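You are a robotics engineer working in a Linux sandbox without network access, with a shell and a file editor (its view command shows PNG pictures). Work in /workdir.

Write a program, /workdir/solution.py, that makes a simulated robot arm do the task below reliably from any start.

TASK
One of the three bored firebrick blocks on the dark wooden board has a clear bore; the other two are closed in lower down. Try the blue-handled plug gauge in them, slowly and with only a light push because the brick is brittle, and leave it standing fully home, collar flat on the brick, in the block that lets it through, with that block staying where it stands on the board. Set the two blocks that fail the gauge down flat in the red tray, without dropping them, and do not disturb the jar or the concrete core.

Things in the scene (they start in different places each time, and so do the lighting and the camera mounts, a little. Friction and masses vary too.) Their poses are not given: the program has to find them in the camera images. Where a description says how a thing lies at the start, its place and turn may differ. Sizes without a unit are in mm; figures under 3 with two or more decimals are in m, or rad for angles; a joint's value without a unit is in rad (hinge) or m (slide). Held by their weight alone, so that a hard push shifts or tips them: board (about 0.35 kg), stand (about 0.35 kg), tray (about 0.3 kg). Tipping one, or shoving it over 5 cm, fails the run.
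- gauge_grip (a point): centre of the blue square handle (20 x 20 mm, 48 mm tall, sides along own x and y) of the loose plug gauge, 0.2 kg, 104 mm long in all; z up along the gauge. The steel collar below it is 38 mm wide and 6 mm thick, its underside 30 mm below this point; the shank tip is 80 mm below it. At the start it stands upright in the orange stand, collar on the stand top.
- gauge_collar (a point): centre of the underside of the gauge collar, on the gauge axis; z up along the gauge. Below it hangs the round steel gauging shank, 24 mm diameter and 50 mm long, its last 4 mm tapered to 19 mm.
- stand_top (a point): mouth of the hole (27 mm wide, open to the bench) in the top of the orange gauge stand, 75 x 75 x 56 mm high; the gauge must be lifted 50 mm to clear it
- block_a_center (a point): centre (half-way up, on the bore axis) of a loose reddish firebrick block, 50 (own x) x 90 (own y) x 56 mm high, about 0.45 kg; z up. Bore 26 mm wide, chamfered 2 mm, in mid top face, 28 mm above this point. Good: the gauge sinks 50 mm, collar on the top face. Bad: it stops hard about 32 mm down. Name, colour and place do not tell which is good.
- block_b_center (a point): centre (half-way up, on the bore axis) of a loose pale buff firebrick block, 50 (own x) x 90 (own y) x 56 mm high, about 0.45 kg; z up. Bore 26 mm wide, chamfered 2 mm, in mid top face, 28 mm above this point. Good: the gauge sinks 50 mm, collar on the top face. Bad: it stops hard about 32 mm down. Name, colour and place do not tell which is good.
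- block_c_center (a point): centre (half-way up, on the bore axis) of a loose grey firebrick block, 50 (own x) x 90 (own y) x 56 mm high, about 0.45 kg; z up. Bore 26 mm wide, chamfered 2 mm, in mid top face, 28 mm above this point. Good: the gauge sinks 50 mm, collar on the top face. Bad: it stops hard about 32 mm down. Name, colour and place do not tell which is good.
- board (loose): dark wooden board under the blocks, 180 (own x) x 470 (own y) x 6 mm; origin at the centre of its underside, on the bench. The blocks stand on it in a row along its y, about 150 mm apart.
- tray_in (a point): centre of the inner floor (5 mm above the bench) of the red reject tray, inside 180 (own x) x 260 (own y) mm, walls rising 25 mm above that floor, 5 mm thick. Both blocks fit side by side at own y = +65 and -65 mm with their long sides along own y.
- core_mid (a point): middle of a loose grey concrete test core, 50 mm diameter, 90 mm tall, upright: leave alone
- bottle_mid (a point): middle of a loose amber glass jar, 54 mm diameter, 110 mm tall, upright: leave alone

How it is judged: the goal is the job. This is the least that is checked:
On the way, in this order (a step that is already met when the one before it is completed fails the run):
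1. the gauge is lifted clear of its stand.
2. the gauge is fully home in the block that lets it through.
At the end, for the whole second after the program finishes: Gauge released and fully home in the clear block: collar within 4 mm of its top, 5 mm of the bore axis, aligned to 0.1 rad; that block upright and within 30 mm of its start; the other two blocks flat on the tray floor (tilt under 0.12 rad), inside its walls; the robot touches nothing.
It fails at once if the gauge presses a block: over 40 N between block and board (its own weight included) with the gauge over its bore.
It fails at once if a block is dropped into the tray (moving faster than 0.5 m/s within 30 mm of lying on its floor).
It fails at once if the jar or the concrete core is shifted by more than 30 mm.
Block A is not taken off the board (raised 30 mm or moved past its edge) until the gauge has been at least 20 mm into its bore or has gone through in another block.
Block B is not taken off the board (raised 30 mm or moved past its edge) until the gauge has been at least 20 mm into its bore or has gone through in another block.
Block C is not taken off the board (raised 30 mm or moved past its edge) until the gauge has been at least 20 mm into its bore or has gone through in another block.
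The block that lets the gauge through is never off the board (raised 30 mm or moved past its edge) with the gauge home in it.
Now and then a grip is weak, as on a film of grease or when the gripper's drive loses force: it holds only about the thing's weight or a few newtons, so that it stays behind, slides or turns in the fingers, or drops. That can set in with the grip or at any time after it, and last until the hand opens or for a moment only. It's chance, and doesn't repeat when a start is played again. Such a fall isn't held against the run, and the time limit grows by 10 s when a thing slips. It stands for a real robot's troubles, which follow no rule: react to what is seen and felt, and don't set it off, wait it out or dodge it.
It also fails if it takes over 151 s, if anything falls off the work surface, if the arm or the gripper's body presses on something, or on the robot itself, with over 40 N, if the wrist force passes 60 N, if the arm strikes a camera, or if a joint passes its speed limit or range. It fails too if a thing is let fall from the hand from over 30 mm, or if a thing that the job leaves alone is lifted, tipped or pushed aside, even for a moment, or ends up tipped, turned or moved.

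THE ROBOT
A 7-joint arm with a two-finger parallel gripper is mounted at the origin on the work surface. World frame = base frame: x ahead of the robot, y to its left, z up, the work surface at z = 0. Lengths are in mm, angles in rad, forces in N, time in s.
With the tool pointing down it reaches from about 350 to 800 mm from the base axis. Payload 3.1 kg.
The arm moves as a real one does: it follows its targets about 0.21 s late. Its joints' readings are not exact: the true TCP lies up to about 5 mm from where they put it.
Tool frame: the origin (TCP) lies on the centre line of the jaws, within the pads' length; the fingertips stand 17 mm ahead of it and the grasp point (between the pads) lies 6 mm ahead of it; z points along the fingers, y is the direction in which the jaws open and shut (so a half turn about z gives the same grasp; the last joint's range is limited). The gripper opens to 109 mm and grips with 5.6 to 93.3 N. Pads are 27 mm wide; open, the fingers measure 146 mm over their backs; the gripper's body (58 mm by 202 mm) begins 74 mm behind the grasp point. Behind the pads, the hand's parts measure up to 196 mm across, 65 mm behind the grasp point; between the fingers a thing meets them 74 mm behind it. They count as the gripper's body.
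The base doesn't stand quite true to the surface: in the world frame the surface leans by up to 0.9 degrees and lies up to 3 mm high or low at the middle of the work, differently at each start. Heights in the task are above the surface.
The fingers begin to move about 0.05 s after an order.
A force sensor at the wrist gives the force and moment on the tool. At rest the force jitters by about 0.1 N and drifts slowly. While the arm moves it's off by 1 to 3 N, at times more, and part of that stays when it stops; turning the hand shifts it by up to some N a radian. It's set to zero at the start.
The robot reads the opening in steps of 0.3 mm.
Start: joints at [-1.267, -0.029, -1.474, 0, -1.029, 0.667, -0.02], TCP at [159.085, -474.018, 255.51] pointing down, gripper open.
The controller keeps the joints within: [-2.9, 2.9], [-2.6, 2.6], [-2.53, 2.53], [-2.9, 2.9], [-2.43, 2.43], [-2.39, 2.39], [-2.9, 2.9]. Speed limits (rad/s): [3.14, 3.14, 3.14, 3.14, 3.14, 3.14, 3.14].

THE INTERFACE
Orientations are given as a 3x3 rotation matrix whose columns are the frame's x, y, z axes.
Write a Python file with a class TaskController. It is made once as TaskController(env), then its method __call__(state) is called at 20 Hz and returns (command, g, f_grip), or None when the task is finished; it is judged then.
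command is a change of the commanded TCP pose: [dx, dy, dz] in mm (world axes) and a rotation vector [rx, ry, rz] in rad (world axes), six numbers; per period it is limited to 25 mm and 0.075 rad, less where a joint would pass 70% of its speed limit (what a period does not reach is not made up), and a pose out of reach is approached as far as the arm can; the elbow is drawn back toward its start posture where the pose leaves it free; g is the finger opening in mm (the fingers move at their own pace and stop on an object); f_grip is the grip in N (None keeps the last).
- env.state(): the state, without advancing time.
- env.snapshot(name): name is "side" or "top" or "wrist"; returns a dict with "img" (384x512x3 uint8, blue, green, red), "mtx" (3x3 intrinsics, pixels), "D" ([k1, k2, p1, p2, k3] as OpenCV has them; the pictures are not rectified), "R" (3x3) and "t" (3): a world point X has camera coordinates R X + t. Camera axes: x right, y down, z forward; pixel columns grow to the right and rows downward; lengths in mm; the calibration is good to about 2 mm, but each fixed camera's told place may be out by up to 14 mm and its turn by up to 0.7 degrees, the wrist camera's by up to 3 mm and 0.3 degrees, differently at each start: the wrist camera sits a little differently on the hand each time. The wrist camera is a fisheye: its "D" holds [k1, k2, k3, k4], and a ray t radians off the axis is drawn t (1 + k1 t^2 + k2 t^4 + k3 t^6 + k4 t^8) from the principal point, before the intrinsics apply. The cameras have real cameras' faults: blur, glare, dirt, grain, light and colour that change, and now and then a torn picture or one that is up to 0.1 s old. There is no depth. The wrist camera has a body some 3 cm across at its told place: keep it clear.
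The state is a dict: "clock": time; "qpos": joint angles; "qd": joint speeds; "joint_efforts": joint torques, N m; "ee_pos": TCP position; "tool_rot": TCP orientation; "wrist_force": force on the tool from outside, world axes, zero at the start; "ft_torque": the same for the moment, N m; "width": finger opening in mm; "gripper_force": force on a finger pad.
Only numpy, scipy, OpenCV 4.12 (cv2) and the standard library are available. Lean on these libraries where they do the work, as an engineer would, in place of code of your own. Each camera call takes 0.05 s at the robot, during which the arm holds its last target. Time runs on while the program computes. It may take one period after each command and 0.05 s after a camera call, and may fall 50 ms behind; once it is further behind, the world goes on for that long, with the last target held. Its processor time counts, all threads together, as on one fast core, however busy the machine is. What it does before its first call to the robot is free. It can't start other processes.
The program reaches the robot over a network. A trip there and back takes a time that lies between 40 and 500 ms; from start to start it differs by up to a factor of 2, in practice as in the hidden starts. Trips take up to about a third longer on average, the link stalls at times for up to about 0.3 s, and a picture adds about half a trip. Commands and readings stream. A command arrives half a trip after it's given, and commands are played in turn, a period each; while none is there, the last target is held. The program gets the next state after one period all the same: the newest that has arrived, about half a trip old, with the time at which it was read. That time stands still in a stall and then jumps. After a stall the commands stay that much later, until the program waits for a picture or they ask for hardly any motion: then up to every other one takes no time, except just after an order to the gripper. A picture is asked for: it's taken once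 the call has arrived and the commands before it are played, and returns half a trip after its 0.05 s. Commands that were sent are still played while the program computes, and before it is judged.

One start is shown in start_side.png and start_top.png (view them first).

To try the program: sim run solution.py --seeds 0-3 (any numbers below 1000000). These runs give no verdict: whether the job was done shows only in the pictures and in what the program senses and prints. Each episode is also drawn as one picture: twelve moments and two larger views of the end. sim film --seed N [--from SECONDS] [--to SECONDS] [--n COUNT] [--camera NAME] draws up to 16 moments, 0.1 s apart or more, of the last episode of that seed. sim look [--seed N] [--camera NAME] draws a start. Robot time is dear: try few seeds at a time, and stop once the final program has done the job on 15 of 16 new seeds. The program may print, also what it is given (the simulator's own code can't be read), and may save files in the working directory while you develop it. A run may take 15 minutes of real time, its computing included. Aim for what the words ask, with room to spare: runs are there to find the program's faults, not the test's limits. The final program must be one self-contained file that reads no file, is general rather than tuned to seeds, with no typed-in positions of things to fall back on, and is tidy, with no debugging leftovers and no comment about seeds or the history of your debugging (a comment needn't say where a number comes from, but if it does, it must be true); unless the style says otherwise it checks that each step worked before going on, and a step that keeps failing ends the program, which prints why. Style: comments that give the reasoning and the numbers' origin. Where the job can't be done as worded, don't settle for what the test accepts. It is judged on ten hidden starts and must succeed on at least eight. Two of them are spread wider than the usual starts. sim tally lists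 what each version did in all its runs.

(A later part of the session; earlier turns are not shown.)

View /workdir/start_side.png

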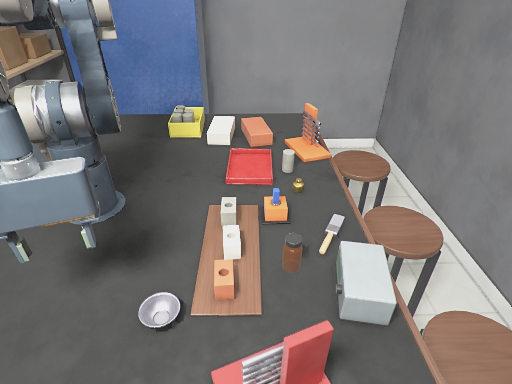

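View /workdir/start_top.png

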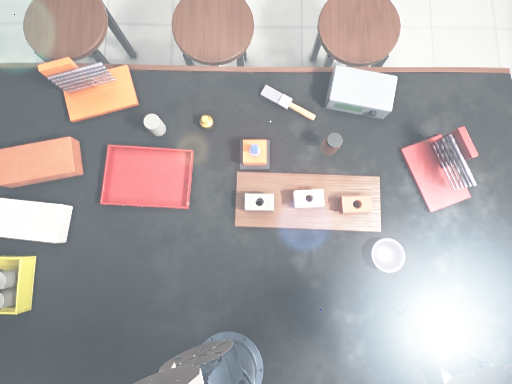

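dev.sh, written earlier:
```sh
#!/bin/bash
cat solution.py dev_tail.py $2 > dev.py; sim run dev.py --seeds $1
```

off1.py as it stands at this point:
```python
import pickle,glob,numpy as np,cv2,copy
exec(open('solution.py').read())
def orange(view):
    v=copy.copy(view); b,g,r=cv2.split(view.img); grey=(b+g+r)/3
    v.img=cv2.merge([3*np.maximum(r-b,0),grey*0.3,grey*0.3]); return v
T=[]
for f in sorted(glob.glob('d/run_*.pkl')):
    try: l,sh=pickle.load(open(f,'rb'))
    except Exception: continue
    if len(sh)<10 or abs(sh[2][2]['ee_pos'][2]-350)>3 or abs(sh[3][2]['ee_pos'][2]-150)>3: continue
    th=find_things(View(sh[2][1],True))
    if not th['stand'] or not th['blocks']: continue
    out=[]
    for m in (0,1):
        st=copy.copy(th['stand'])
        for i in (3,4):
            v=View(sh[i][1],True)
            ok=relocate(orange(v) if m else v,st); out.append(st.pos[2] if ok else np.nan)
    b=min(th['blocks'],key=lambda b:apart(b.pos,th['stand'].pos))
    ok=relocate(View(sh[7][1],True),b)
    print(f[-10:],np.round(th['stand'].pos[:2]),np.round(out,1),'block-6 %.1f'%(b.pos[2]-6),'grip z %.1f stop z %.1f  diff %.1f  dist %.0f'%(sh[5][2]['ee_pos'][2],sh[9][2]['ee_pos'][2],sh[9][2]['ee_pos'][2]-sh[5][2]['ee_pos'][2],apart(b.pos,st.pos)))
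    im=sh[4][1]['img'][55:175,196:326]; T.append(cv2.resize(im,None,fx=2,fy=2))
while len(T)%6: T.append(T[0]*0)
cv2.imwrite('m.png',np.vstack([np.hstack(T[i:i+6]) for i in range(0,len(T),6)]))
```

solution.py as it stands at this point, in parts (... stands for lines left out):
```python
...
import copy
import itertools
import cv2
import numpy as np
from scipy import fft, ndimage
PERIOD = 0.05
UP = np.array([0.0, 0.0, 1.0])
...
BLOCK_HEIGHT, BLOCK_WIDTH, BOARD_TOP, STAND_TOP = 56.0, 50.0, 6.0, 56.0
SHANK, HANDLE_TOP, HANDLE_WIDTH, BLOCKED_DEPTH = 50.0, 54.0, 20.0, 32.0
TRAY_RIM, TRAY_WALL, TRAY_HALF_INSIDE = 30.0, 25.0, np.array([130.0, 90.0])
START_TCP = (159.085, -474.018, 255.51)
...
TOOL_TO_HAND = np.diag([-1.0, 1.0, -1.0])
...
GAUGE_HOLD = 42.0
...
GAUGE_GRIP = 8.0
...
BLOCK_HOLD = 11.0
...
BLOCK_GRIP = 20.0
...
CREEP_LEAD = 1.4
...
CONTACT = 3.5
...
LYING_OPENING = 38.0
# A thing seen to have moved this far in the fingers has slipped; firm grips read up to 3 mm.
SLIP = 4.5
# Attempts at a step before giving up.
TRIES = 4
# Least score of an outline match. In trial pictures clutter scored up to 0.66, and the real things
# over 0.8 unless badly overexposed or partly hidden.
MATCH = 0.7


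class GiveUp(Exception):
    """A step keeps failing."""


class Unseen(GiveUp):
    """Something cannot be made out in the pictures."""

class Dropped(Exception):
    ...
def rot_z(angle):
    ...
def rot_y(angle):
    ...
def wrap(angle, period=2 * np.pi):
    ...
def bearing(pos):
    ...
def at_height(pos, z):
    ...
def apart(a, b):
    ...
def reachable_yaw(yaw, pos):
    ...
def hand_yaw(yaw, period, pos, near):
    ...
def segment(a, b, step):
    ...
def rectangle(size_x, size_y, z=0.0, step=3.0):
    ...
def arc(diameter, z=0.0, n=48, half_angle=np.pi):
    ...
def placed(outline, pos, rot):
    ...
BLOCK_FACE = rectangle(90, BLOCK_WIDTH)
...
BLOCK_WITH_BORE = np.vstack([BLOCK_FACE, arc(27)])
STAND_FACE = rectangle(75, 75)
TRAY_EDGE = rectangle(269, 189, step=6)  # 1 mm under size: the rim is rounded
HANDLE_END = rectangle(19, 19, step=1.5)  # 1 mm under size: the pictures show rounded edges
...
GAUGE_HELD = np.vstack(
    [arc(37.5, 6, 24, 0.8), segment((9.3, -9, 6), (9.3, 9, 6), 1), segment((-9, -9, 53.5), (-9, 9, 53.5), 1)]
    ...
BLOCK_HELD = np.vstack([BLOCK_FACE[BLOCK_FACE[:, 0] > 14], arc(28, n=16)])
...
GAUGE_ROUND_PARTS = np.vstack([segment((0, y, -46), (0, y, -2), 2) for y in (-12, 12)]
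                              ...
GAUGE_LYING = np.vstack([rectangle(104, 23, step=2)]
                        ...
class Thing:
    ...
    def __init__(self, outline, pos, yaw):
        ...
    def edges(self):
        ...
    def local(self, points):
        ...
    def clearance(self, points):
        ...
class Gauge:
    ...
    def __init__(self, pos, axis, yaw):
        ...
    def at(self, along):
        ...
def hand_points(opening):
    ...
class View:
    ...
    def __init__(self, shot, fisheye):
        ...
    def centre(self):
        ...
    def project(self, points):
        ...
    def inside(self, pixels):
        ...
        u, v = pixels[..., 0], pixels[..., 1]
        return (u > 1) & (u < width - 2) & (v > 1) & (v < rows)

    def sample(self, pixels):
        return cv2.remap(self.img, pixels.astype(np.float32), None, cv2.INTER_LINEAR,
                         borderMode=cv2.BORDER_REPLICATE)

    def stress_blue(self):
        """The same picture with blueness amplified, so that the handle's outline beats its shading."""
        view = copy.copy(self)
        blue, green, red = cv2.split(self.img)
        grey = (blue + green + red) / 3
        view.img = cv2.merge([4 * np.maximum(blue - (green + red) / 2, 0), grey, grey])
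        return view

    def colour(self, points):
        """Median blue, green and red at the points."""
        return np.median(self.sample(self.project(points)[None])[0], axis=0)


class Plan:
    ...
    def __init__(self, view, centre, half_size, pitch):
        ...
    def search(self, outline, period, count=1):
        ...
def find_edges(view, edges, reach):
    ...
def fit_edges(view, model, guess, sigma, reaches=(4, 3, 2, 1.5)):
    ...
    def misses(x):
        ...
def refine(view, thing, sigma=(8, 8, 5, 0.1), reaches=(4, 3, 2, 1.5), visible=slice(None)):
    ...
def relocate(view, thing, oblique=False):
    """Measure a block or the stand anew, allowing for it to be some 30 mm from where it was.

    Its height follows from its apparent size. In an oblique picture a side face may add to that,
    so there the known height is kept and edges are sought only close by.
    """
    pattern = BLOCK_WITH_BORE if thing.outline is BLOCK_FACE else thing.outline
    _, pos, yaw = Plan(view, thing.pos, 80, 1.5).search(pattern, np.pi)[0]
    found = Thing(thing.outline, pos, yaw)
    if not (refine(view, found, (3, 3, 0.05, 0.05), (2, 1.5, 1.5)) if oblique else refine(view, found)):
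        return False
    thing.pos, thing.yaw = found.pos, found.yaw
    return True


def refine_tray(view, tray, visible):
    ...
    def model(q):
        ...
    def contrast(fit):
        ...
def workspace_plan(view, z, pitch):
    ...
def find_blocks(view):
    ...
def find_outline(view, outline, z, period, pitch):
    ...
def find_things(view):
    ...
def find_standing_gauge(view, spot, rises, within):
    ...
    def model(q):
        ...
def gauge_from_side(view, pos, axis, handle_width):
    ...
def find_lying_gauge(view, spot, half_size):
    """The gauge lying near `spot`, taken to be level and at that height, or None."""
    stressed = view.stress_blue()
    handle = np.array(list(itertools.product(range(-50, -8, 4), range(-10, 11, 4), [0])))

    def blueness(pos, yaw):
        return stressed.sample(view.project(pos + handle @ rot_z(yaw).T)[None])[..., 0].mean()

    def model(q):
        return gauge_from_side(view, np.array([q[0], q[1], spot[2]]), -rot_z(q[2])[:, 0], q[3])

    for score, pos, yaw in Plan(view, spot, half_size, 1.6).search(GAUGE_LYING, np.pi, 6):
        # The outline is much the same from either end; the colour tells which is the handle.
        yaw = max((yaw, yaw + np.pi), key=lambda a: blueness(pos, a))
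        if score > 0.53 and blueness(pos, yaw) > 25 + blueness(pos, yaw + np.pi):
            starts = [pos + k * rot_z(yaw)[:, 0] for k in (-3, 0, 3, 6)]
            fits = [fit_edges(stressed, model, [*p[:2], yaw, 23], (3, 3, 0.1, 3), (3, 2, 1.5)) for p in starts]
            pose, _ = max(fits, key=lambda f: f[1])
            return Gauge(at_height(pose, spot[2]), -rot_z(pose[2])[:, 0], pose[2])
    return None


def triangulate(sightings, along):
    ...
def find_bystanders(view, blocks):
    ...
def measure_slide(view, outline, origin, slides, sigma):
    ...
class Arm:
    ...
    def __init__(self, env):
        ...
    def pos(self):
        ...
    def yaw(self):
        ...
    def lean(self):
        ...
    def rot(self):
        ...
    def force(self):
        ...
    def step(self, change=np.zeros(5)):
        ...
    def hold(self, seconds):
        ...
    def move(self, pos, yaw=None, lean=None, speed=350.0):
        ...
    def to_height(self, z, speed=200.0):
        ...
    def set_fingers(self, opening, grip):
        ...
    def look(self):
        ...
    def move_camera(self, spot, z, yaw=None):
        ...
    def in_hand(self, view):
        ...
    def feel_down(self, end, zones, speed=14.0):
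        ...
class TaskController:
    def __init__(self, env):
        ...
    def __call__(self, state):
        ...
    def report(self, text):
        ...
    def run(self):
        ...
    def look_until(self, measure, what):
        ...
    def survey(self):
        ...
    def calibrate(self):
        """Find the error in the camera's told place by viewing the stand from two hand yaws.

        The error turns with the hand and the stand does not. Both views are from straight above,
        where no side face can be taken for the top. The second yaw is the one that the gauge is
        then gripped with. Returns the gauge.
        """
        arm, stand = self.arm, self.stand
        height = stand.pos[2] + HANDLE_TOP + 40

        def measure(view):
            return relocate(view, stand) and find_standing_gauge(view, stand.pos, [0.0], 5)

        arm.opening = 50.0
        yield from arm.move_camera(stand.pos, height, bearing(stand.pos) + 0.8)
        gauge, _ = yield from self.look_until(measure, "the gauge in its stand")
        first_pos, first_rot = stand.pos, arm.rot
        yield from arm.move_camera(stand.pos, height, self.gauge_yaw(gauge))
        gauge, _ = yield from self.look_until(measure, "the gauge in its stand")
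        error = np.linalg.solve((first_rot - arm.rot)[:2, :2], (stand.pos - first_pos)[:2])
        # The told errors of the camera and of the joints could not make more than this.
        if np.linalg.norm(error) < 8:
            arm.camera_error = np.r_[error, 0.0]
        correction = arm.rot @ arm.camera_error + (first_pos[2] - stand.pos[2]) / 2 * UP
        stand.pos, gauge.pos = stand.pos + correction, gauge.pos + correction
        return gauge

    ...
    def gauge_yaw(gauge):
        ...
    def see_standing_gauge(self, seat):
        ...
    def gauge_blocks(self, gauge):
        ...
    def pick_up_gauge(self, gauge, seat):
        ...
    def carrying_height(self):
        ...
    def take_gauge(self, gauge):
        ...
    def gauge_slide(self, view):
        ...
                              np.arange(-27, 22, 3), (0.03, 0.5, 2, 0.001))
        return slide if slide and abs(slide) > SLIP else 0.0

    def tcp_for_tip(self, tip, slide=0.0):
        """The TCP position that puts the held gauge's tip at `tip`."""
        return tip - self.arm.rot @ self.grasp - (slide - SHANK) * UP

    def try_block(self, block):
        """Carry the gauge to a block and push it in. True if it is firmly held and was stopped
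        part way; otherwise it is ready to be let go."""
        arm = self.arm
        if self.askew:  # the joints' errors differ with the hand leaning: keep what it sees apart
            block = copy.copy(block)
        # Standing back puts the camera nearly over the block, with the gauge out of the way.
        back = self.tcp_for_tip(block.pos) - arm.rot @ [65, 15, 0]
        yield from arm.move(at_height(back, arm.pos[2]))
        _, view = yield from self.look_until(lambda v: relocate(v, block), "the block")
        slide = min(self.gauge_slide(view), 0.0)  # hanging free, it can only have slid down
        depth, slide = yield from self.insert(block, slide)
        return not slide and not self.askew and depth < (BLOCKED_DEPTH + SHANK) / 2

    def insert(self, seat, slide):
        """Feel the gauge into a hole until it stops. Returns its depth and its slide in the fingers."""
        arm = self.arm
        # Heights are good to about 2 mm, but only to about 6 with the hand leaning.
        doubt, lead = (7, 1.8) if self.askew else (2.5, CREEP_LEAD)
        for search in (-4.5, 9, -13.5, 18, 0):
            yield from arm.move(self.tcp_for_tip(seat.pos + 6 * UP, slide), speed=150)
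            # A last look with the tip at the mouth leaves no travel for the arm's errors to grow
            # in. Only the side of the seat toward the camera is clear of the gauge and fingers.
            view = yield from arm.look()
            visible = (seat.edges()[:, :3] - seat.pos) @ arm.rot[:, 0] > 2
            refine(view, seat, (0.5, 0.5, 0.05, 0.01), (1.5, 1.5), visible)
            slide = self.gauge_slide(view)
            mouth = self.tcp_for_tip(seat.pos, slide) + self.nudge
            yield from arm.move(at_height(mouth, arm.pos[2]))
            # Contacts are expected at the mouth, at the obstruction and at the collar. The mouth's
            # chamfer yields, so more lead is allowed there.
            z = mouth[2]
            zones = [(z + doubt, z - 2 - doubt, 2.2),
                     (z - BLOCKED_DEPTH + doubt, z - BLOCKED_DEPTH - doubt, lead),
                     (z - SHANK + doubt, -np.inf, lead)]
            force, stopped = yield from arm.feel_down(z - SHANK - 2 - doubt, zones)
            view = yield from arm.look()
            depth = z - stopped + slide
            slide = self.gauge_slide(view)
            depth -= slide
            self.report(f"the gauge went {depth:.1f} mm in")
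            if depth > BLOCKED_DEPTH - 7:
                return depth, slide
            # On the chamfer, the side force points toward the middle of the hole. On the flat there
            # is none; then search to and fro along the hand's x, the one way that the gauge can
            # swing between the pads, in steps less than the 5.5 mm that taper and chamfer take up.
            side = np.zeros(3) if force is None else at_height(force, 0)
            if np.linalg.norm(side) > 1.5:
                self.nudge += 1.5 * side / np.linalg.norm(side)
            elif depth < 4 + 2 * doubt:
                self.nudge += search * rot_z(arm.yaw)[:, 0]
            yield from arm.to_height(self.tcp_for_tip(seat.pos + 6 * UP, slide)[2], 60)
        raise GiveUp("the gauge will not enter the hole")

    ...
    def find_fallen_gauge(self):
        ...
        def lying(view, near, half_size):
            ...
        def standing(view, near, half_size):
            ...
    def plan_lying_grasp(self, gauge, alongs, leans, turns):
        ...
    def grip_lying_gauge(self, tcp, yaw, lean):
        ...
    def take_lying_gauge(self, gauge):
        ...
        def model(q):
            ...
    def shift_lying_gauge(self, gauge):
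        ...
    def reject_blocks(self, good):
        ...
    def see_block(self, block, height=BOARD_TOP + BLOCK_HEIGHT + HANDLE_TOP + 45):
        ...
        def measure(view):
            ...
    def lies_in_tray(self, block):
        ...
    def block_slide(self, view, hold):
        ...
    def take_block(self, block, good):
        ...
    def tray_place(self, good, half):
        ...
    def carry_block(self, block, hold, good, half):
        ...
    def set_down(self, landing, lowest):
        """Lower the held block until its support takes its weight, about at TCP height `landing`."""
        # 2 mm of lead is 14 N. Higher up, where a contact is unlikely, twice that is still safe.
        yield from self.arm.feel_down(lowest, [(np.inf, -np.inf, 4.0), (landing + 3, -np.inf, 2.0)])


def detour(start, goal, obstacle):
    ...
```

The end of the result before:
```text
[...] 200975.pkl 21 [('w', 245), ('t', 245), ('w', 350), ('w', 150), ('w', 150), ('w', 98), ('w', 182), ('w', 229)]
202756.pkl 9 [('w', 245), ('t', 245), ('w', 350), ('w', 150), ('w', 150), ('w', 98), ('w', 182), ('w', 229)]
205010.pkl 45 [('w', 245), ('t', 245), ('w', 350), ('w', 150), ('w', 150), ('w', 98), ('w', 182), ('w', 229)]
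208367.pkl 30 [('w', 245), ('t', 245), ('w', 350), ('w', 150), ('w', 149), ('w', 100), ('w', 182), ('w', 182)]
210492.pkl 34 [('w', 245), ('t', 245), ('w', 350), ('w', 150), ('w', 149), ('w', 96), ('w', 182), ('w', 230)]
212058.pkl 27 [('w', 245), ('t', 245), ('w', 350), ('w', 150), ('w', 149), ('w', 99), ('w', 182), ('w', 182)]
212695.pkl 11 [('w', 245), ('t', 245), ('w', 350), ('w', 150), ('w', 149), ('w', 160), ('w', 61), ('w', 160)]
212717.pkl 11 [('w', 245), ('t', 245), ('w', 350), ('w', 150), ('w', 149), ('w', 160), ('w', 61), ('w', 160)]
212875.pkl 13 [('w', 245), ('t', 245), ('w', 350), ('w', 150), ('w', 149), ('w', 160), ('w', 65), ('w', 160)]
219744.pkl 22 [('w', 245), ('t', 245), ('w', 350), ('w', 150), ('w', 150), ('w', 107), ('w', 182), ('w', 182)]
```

```bash
cd /workdir && cat > off1.py <<'E'
import pickle,glob,numpy as np,cv2,copy
np.set_printoptions(precision=1,suppress=True,linewidth=200)
exec(open('solution.py').read())
def orange(view,k,kg):
    v=copy.copy(view); b,g,r=cv2.split(view.img); grey=(b+g+r)/3
    v.img=cv2.merge([k*np.maximum(r-b,0),grey*kg,grey*kg]); return v
for f in sorted(glob.glob('d/run_*.pkl')):
    l,sh=pickle.load(open(f,'rb'))
    Z=[s[2]['ee_pos'][2] for s in sh]
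    s0=[i for i,z in enumerate(Z) if abs(z-350)<3 and sh[i][0]=='wrist'][0]
    c=[i for i,z in enumerate(Z[:6]) if abs(z-150)<3]
    if len(c)<2: continue
    th=find_things(View(sh[s0][1],True))
    if not th['stand'] or not th['blocks']: continue
    out=[]
    for m in (0,1,2,3):
        st=copy.copy(th['stand']);o=[]
        for i in c[:2]:
            v=View(sh[i][1],True)
            if m==0: ok=relocate(v,st)
            if m==1: ok=relocate(orange(v,3,.3),st)
            if m==2: ok=relocate(orange(v,4,1),st)
            if m==3: ok=relocate(orange(v,3,.3),st) and refine(v,st,(2,2,3,.05),(1.5,1.5))
            o.append(st.pos[2] if ok else np.nan)
        out.append(np.array(o))
    b=min(th['blocks'],key=lambda b:apart(b.pos,th['stand'].pos)); j=c[1]; s=''
    if len(Z)>j+5 and abs(Z[j+3]-182)<2 and Z[j+5]<135:
        ok=relocate(View(sh[j+3][1],True),b); d=Z[j+5]-Z[j+1]-6; d-=18*(d>9)
        s='block-6 %.1f  felt rise %.1f -> stand %.1f'%(b.pos[2]-6,d,b.pos[2]-6-d)
    print(f[-10:],*out,s)
E
python3 off1.py
```

```text
185062.pkl [57.5 57.3] [58.6 59.2] [58.3 58.7] [57.7 57.5] block-6 55.5  felt rise -1.0 -> stand 56.5
187174.pkl [57.3 58.6] [57.3 61.4] [57.3 60.8] [57.3 58.9] block-6 60.1  felt rise -0.4 -> stand 60.6
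187233.pkl [60.2 59.6] [61.2 60.1] [61.  60.1] [60.4 59.6] block-6 56.1  felt rise -3.6 -> stand 59.8
187537.pkl [52.5 52.4] [58.6 55.6] [55.7 54. ] [53.2 52.2] block-6 51.2  felt rise -1.5 -> stand 52.7
187551.pkl [57.3 58.2] [58.2 60. ] [57.9 59.6] [57.5 58.4] block-6 56.9  felt rise 1.3 -> stand 55.6
191429.pkl [56.9 57.6] [58.  57.8] [57.8 57.7] [57.1 57.6] block-6 55.5  felt rise -1.7 -> stand 57.2
191495.pkl [58.3 61.4] [59.8 60.6] [59.7 60.5] [58.7 61.4] block-6 57.6  felt rise -2.2 -> stand 59.8
191524.pkl [57.1 57.9] [58.3 58.4] [58.1 58.2] [57.3 58.1] block-6 56.0  felt rise 0.5 -> stand 55.5
191533.pkl [61.  60.9] [63.5 62.7] [62.5 62.3] [61.3 61.1] block-6 60.2  felt rise -0.7 -> stand 60.9
192575.pkl [58.4 58.2] [60.5 58.9] [60.  58.7] [58.9 58.3] block-6 55.1  felt rise -3.5 -> stand 58.6
195516.pkl [53.7 52.8] [54.5 53.6] [54.4 53.5] [53.7 52.8] 
195520.pkl [62.7 64. ] [64.3 68.4] [63.7 67.6] [63.3 64.7] 
195541.pkl [59.4 59.1] [60.7 60.4] [60.2 60.2] [59.7 59.2] 
195665.pkl [56.7 56.5] [48.8 56.9] [48.6 56.8] [48.3 56.5] 
195870.pkl [55.1 54.3] [58.2 55.2] [57.6 55. ] [55.5 54.4] 
198816.pkl [62.3 64.1] [63.5 68.4] [63.3 67.6] [62.8 64.8] 
198889.pkl [55.5 57.3] [52.8 55.5] [53.7 57.3] [55.2 57.3] 
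200380.pkl [56.7 55.9] [57.6 56.8] [57.5 56.6] [56.8 56. ] 
200975.pkl [56.1 55.5] [60.8 58.7] [56.5 57. ] [56.7 55.7] 
202756.pkl [56.7 56.1] [57.6 56.9] [57.5 56.8] [56.8 56.1] 
205010.pkl [56.2 55.5] [54.4 58.6] [56.6 57. ] [56.  55.7] 
208367.pkl [57.8 58. ] [60.  60.3] [59.6 59.8] [58.  58.1] 
210492.pkl [54.  53.6] [55.5 55.1] [55.2 54.8] [54.1 53.8] 
212058.pkl [57.1 56.7] [57.4 57.1] [57.4 57. ] [57.1 56.7] 
212695.pkl [54.3 53.8] [56.9 55.3] [56.3 55.1] [54.4 53.9] 
212717.pkl [57.2 57. ] [57.9 57.6] [57.8 57.5] [57.3 57. ] 
212875.pkl [59.1 59.3] [60.4 60.7] [60.2 60.5] [59.3 59.5] 
219744.pkl [59.  71.5] [60.8 59.8] [60.4 59.6] [59.2 58.8] block-6 61.2  felt rise 1.0 -> stand 60.2
```

```bash
cd /workdir && cat > off2.py <<'E'
import pickle,glob,numpy as np,cv2,copy
exec(open('solution.py').read())
def orange(view,k,kg):
    v=copy.copy(view); b,g,r=cv2.split(view.img); grey=(b+g+r)/3
    v.img=cv2.merge([k*np.maximum(r-b,0),grey*kg,grey*kg]); return v
l,sh=pickle.load(open(glob.glob('d/run_*195665.pkl')[0],'rb'))
th=find_things(View(sh[1][1],True)); T=[]
for m in (0,1):
    st=copy.copy(th['stand']); v=View(sh[2][1],True); w=orange(v,4,1) if m else v
    relocate(w,st); print(st.pos)
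    im=cv2.resize(np.clip(w.img,0,255).astype(np.uint8)[50:180,190:330],None,fx=5,fy=5,interpolation=cv2.INTER_CUBIC)
    for p in v.project(st.edges()[:,:3]): cv2.circle(im,tuple(((p-[190,50]+.5)*5).astype(int)),2,(0,255,0),-1)
    T.append(im)
cv2.imwrite('m.png',np.hstack(T))
E
python3 off2.py
```

View /workdir/m.png

```text
[ 667.77250366 -237.8886911    56.72382875]
[ 663.71099575 -240.04027474   48.58870117]
```

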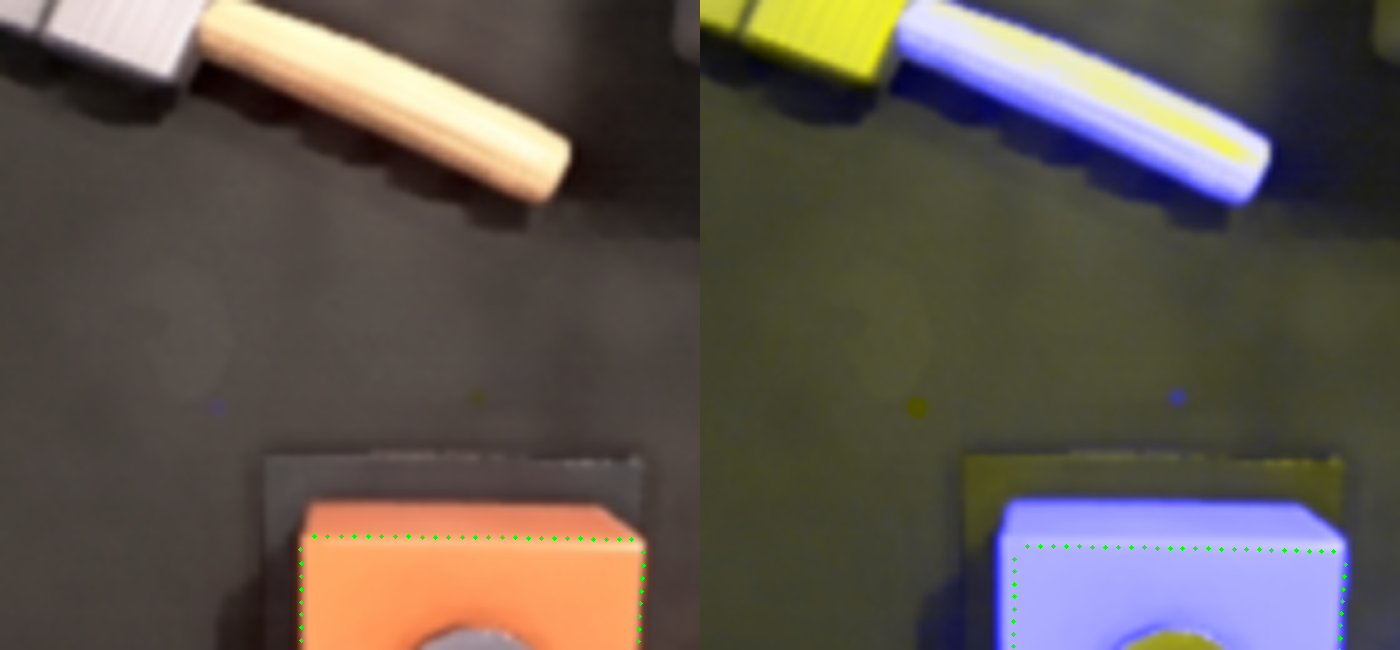

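```bash
cd /workdir && cp solution.py v40.py && cat > e.py <<'E'
exec(open('ed.py').read())
between('    def stress_blue(self):','    def colour(self','''    def stress(self, hue):
        """The same picture with one hue amplified, so that a thing's outline beats the edges of its
        shading and of grey things next to it."""
        view = copy.copy(self)
        grey = sum(cv2.split(self.img)) / 3
        view.img = cv2.merge([4 * np.maximum(self.img @ np.float32(hue), 0), grey, grey])
        return view

''')
rep('view.stress_blue()','view.stress(BLUE)')
rep('''MATCH = 0.7
''','''MATCH = 0.7
# Hues as weights on blue, green and red; they sum to zero, so grey scores nothing.
BLUE, ORANGE = (1, -0.5, -0.5), (-1, 0, 1)
''')
between('''    pattern = BLOCK_WITH_BORE if''','''    thing.pos, thing.yaw = found.pos, found.yaw
    return True''','''    # The stand's grey foot plate shows just outside its top, and can make the stronger edge. So the
    # top is found by its colour first, and only then on the sharper edges of the plain picture.
    rough, pattern = (view, BLOCK_WITH_BORE) if thing.outline is BLOCK_FACE else (view.stress(ORANGE), STAND_FACE)
    _, pos, yaw = Plan(view if oblique else rough, thing.pos, 80, 1.5).search(pattern, np.pi)[0]
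    found = Thing(thing.outline, pos, yaw)
    if oblique:
        seen = refine(view, found, (3, 3, 0.05, 0.05), (2, 1.5, 1.5))
    else:
        seen = refine(rough, found) and refine(view, found, (2, 2, 3, 0.05), (1.5, 1.5))
    if not seen:
        return False
''')
rep('''        correction = arm.rot @ arm.camera_error + (first_pos[2] - stand.pos[2]) / 2 * UP
''','''        # Glare and the foot plate can only make the top look larger, so the lower height is kept.
        correction = arm.rot @ arm.camera_error + min(first_pos[2] - stand.pos[2], 0) * UP
''')
between('''    def try_block(self, block):''','''    def insert(self''','''    def try_block(self, block):
        """Carry the gauge to a block and push it in. True if it is firmly held and was clearly
        stopped by an obstruction; otherwise it is ready to be let go."""
        arm = self.arm
        if self.askew:  # the joints' errors differ with the hand leaning: keep what it sees apart
            block = copy.copy(block)
        # Standing back puts the camera nearly over the block, with the gauge out of the way.
        back = self.tcp_for_tip(block.pos) - arm.rot @ [65, 15, 0]
        yield from arm.move(at_height(back, arm.pos[2]))
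        _, view = yield from self.look_until(lambda v: relocate(v, block), "the block")
        if not self.askew:
            # Block and stand are on one bench, which leans by 0.9 degrees at most. That limits the
            # harm of a misjudged height, as the gauge's place in the hand is known from the stand's.
            level = self.stand.pos[2] - STAND_TOP + BOARD_TOP + BLOCK_HEIGHT
            limit = 1 + np.radians(0.9) * apart(block.pos, self.stand.pos)
            block.pos[2] = np.clip(block.pos[2], level - limit, level + limit)
        slide = min(self.gauge_slide(view), 0.0)  # hanging free, it can only have slid down
        depth, slide = yield from self.insert(block, slide)
        return not slide and not self.askew and abs(depth - BLOCKED_DEPTH) < 5

''')
save()
E
python3 e.py && cat > off3.py <<'E'
import pickle,glob,numpy as np,cv2,copy,time
np.set_printoptions(precision=1,suppress=True,linewidth=200)
N={};O={}
exec(open('solution.py').read(),N);exec(open('v40.py').read(),O)
for f in sorted(glob.glob('d/run_*.pkl')):
    l,sh=pickle.load(open(f,'rb'))
    Z=[s[2]['ee_pos'][2] for s in sh]
    s0=[i for i,z in enumerate(Z) if abs(z-350)<3 and sh[i][0]=='wrist'][0]
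    c=[i for i,z in enumerate(Z[:6]) if abs(z-150)<3]
    if len(c)<2: continue
    out=[]
    for M in (O,N):
        th=M['find_things'](M['View'](sh[s0][1],True))
        if not th['stand'] or not th['blocks']: break
        st=th['stand'];o=[]
        for i in c[:2]:
            ok=M['relocate'](M['View'](sh[i][1],True),st); o+=list(st.pos) if ok else [np.nan]*3
        b=min(th['blocks'],key=lambda b:M['apart'](b.pos,st.pos)); j=c[1]
        if len(Z)>j+5 and abs(Z[j+3]-182)<2:
            ok=M['relocate'](M['View'](sh[j+3][1],True),b); o+=list(b.pos) if ok else [np.nan]*3
        out.append(np.array(o))
    if len(out)==2: print(f[-10:],out[1]-out[0])
E
python3 off3.py
```

View /workdir/pics/film_40_106.png

```text
185062.pkl [ 0.   0.   0.2  0.  -0.   0.2 -0.  -0.  -0. ]
187174.pkl [ 0.   0.   0.  -0.1 -0.1  0.3  0.2 -0.4  0.6]
187233.pkl [ 0.1  0.   0.2  0.  -0.   0.  -0.  -0.   0. ]
187537.pkl [ 0.1  0.1  0.3  0.  -0.   0.1 -0.   0.  -0.2]
187551.pkl [ 0.   0.   0.1  0.  -0.   0.2 -0.   0.   0.1]
191429.pkl [ 0.   0.1  0.2  0.  -0.   0.  -0.  -0.  -0. ]
191495.pkl [ 0.1  0.1  0.4  0.   0.  -0.   0.  -0.   0.1]
191524.pkl [ 0.   0.   0.2 -0.  -0.   0.1  nan  nan  nan]
191533.pkl [ 0.1  0.   0.3  0.  -0.   0.1  0.1  0.2  0.5]
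192575.pkl [ 0.1  0.1  0.3  0.  -0.   0.1  0.  -0.  -0.1]
195516.pkl [ 0.  0.  0.  0. -0.  0.]
195520.pkl [ 0.1  0.1  0.5  0.2 -0.2  0.6]
195541.pkl [ 0.1  0.   0.2  0.  -0.   0.1]
195665.pkl [-4.1 -2.1 -8.5  0.  -0.  -0. ]
195870.pkl [ 0.1  0.   0.3  0.  -0.   0.1]
198816.pkl [ 0.1  0.1  0.5  0.2 -0.2  0.7]
198889.pkl [-0.1 -0.  -0.3  0.  -0.   0.1]
200380.pkl [ 0.   0.   0.1 -0.  -0.   0. ]
200975.pkl [ 0.  -0.   0.   0.   0.   0.1]
202756.pkl [0.  0.  0.1 0.  0.  0. ]
205010.pkl [-0.  -0.   0.  -0.   0.   0.1]
208367.pkl [-0.   0.   0.2 -0.  -0.   0.1  0.   0.  -0. ]
210492.pkl [-0.  -0.   0.  -0.   0.   0.1]
212058.pkl [-0. -0.  0. -0.  0.  0. nan nan nan]
212695.pkl [ 0.  -0.   0.1  0.   0.   0.1]
212717.pkl [-0.  -0.   0.1 -0.   0.   0. ]
212875.pkl [-0.   0.   0.1  0.   0.   0.1]
219744.pkl [  0.    0.    0.2  -1.9  -2.2 -12.7   0.   -0.    0.3]
```

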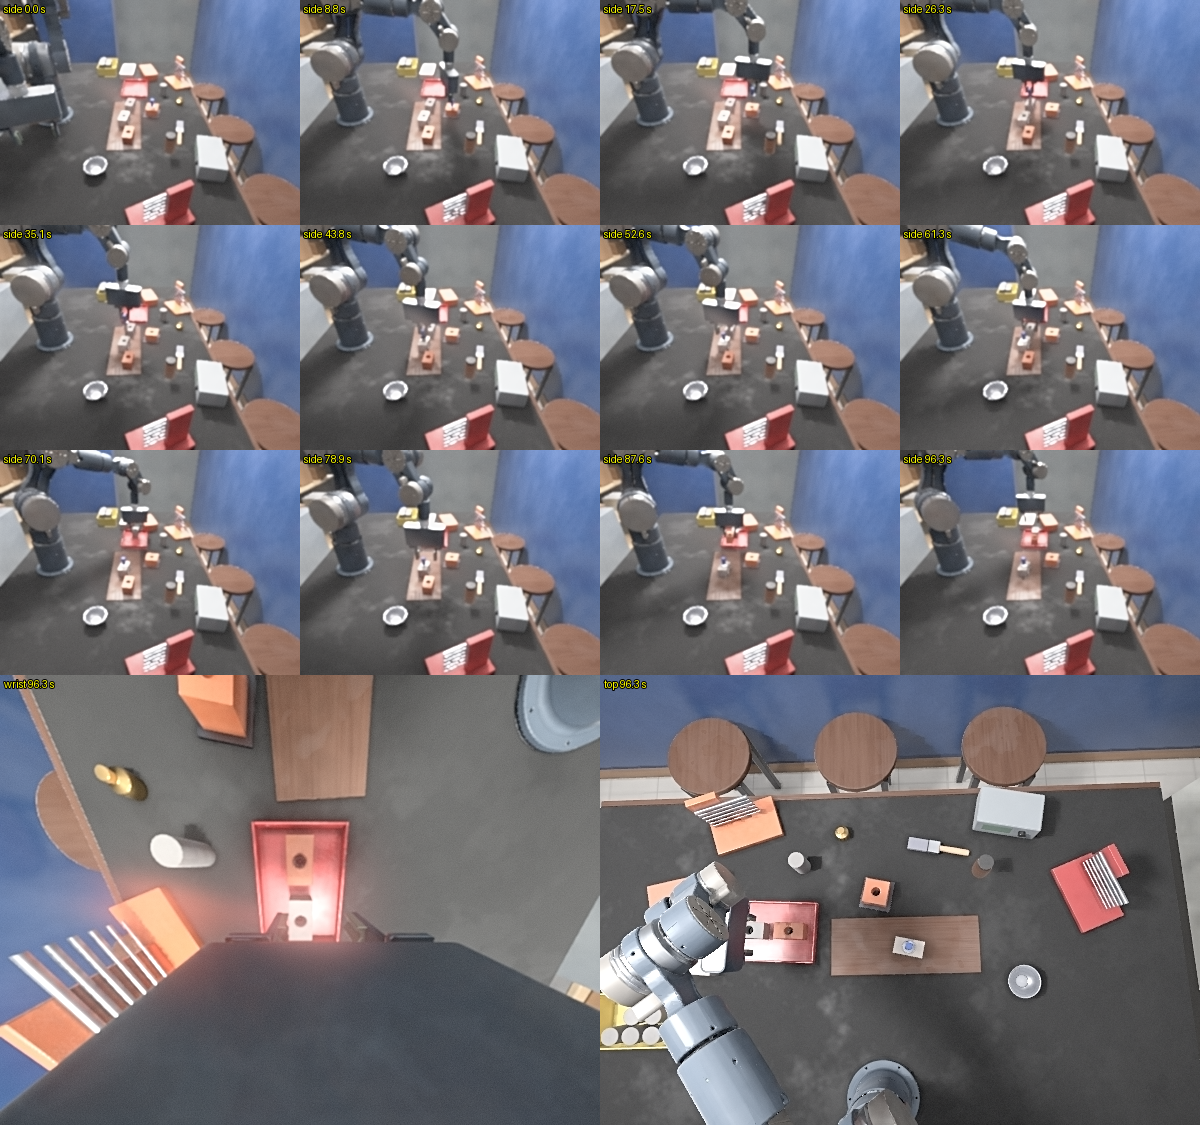

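```bash
cd /workdir && python3 - <<'E'
import pickle,glob,numpy as np
exec(open('solution.py').read())
for n in ('191524','212058'):
    l,sh=pickle.load(open(glob.glob('d/run_*%s.pkl'%n)[0],'rb'))
    Z=[s[2]['ee_pos'][2] for s in sh]; s0=[i for i,z in enumerate(Z) if abs(z-350)<3][0]
    th=find_things(View(sh[s0][1],True)); v=View(sh[s0+5][1],True)
    print([(round(apart(b.pos,th['stand'].pos)),round(apart(b.pos,v.centre)),relocate(v,b)) for b in th['blocks']])
E
./dev.sh 105-106
```

```text
[(242, 291, False), (152, 150, False), (235, 33, True)]
[(261, 281, False), (176, 126, False), (196, 21, True)]
seed 105: ran (74.42 s, 0.65 s of it while the program computed)
  peaks (forces smoothed over 0.04 s; joint_speed as a share of its limit): {'wrist_N': 9.96, 'joint_speed': 0.47}
  printed:
      31.8 s  the gauge went 51.7 mm in
      35.7 s  the collar stands -3.3 mm over the hole
      35.7 s  the gauge stands home
      52.6 s  a reject lies flat in the tray
      72.9 s  a reject lies flat in the tray
      72.9 s  done: the gauge is home and both rejects are in the tray
    d/run_17992222552.pkl
seed 106: ran (96.46 s, 0.58 s of it while the program computed)
  peaks (forces smoothed over 0.04 s; joint_speed as a share of its limit): {'wrist_N': 19.28, 'joint_speed': 0.46}
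  printed:
      31.2 s  the gauge went 31.5 mm in
      31.2 s  this block stops the gauge
      51.6 s  the gauge went 50.4 mm in
      56.0 s  the collar stands 1.6 mm over the hole
      56.0 s  the gauge stands home
      74.3 s  a reject lies flat in the tray
      94.8 s  a reject lies flat in the tray
      94.8 s  done: the gauge is home and both rejects are in the tray
    d/run_17992222774.pkl
seed 105 drawn, picture: /workdir/pics/film_43_105.png
seed 106 drawn, picture: /workdir/pics/film_43_106.png
2 run
```

```bash
cd /workdir && python3 - <<'E'
import pickle,numpy as np
np.set_printoptions(precision=1,suppress=True,linewidth=200)
l,sh=pickle.load(open('d/run_17992222774.pkl','rb'))
t=-9
for st,p in l:
    if np.linalg.norm(st['wrist_force'])>7 and st['clock']>t+.15:
        t=st['clock']; print('%.2f'%t,p[:3],st['ee_pos'],st['wrist_force'],'%.1f %.1f'%(st['width'],st['gripper_force']))
E
```

```text
30.23 [470.9  65.8 123.2] [471.3  65.8 122.2] [-0.6 -0.4  7.4] 20.0 8.0
30.40 [470.9  65.8 123.2] [471.3  65.8 122.2] [-0.9 -0.5  8.8] 20.0 8.0
31.28 [470.9  65.8 125.2] [471.3  65.8 122.2] [-0.8 -0.5  7.8] 20.0 8.0
31.48 [470.9  65.8 144.7] [471.3  65.8 122.2] [-0.8 -0.5  7.8] 20.0 8.0
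31.68 [470.9  65.8 160.8] [471.3  65.8 122.2] [-0.8 -0.5  7.8] 20.0 8.0
50.38 [438.7 -85.9 103.7] [438.9 -85.9 102.9] [-1.4  0.3  7.2] 20.0 8.0
50.55 [438.7 -85.9 103.7] [438.9 -85.9 102.9] [-1.8  0.5  8.4] 20.0 8.0
50.76 [438.7 -85.9 103.7] [439.  -85.9 102.8] [-2.1  0.5 10. ] 20.0 8.0
51.67 [438.7 -85.9 103.7] [438.9 -85.9 102.9] [-1.8  0.5  7.7] 20.0 8.0
51.87 [438.7 -85.9 103.7] [438.9 -85.9 102.9] [-1.8  0.5  7.6] 20.0 8.0
52.05 [438.7 -85.9 113.1] [438.9 -85.9 102.9] [-1.8  0.4  7.7] 20.0 8.0
65.12 [497.7 388.1 103. ] [481.  185.2 102.7] [ 1.   0.2 -7.2] 49.8 20.0
65.38 [499.  403.9 103. ] [486.9 259.1 102. ] [ 0.3  1.6 -7. ] 49.8 20.0
71.38 [502.7 400.4  54.9] [502.9 400.6  54. ] [-2.5 -0.5  7.7] 49.8 20.0
71.56 [502.7 400.4  58.5] [502.9 400.6  54. ] [-3.  -0.8  9.3] 49.8 20.0
84.02 [ 435.7 -217.8  107.4] [ 470.1 -232.2   64.5] [-0.2  0.9 -7.7] 50.1 20.0
84.62 [ 314.2 -166.2  107.4] [ 456.1 -226.4  106.3] [ 3.3 -0.8 -6.6] 50.1 20.0
86.05 [371.8  55.4 107.4] [341.3 -43.4 107.8] [-0.2  0.4 -8. ] 50.1 20.0
87.63 [496.8 280.5 107.4] [469.  231.6 104.5] [-1.6  1.9 -7.1] 50.1 20.0
91.64 [497.5 279.5  56. ] [497.8 279.7  55.2] [-2.1 -0.1  9.5] 50.1 20.0
91.84 [497.5 279.5  56. ] [497.8 279.7  55.2] [-3.8 -0.9 17.1] 50.1 20.0
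92.03 [497.5 279.5  59.5] [497.8 279.7  55.1] [-4.3 -1.1 18.7] 50.1 20.0
```

```bash
cd /workdir && python3 - <<'E'
exec(open('ed.py').read())
rep("(landing + 3, -np.inf, 2.0)","(landing + 6, -np.inf, 2.0)")
save()
E
awk 'length>120' solution.py; python3 -m pyflakes solution.py 2>/dev/null; sim run solution.py --seeds 200-203
```

```text
seed 200: ran (95.07 s, 0.48 s of it while the program computed)
  peaks (forces smoothed over 0.04 s; joint_speed as a share of its limit): {'wrist_N': 11.52, 'joint_speed': 0.46}
  printed:
      29.8 s  the gauge went 32.3 mm in
      29.8 s  this block stops the gauge
      49.4 s  the gauge went 52.0 mm in
      53.5 s  the collar stands -3.9 mm over the hole
      53.5 s  the gauge stands home
      71.7 s  a reject lies flat in the tray
      93.6 s  a reject lies flat in the tray
      93.6 s  done: the gauge is home and both rejects are in the tray
seed 201: ran (103.57 s, 0.38 s of it while the program computed)
  peaks (forces smoothed over 0.04 s; joint_speed as a share of its limit): {'wrist_N': 14.48, 'joint_speed': 0.46}
  printed:
      28.7 s  the gauge went 32.9 mm in
      28.7 s  this block stops the gauge
      42.9 s  the gauge went 33.3 mm in
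      42.9 s  this block stops the gauge
      61.0 s  the gauge went 50.7 mm in
      64.8 s  the collar stands 0.7 mm over the hole
      64.8 s  the gauge stands home
      83.3 s  a reject lies flat in the tray
     102.1 s  a reject lies flat in the tray
     102.1 s  done: the gauge is home and both rejects are in the tray
seed 202: ran (88.38 s, 0.37 s of it while the program computed)
  peaks (forces smoothed over 0.04 s; joint_speed as a share of its limit): {'wrist_N': 12.2, 'joint_speed': 0.46}
  printed:
      15.5 s  the gauge has left the fingers
      19.4 s  the collar stands 2.1 mm over the hole
      42.0 s  the gauge went 49.7 mm in
      46.1 s  the collar stands 1.4 mm over the hole
      46.1 s  the gauge stands home
      66.7 s  a reject lies flat in the tray
      86.9 s  a reject lies flat in the tray
      86.9 s  done: the gauge is home and both rejects are in the tray
seed 203: ran (118.72 s, 0.39 s of it while the program computed)
  peaks (forces smoothed over 0.04 s; joint_speed as a share of its limit): {'wrist_N': 13.25, 'joint_speed': 0.47}
  printed:
      32.4 s  the gauge went 32.1 mm in
      32.4 s  this block stops the gauge
      49.2 s  the gauge went 32.8 mm in
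      49.2 s  this block stops the gauge
      70.7 s  the gauge went 50.8 mm in
      75.2 s  the collar stands -2.7 mm over the hole
      75.2 s  the gauge stands home
      95.4 s  a reject lies flat in the tray
     117.2 s  a reject lies flat in the tray
     117.2 s  done: the gauge is home and both rejects are in the tray
seed 200 drawn, picture: /workdir/pics/film_47_200.png
seed 201 drawn, picture: /workdir/pics/film_47_201.png
seed 202 drawn, picture: /workdir/pics/film_47_202.png
seed 203 drawn, picture: /workdir/pics/film_47_203.png
4 run
```

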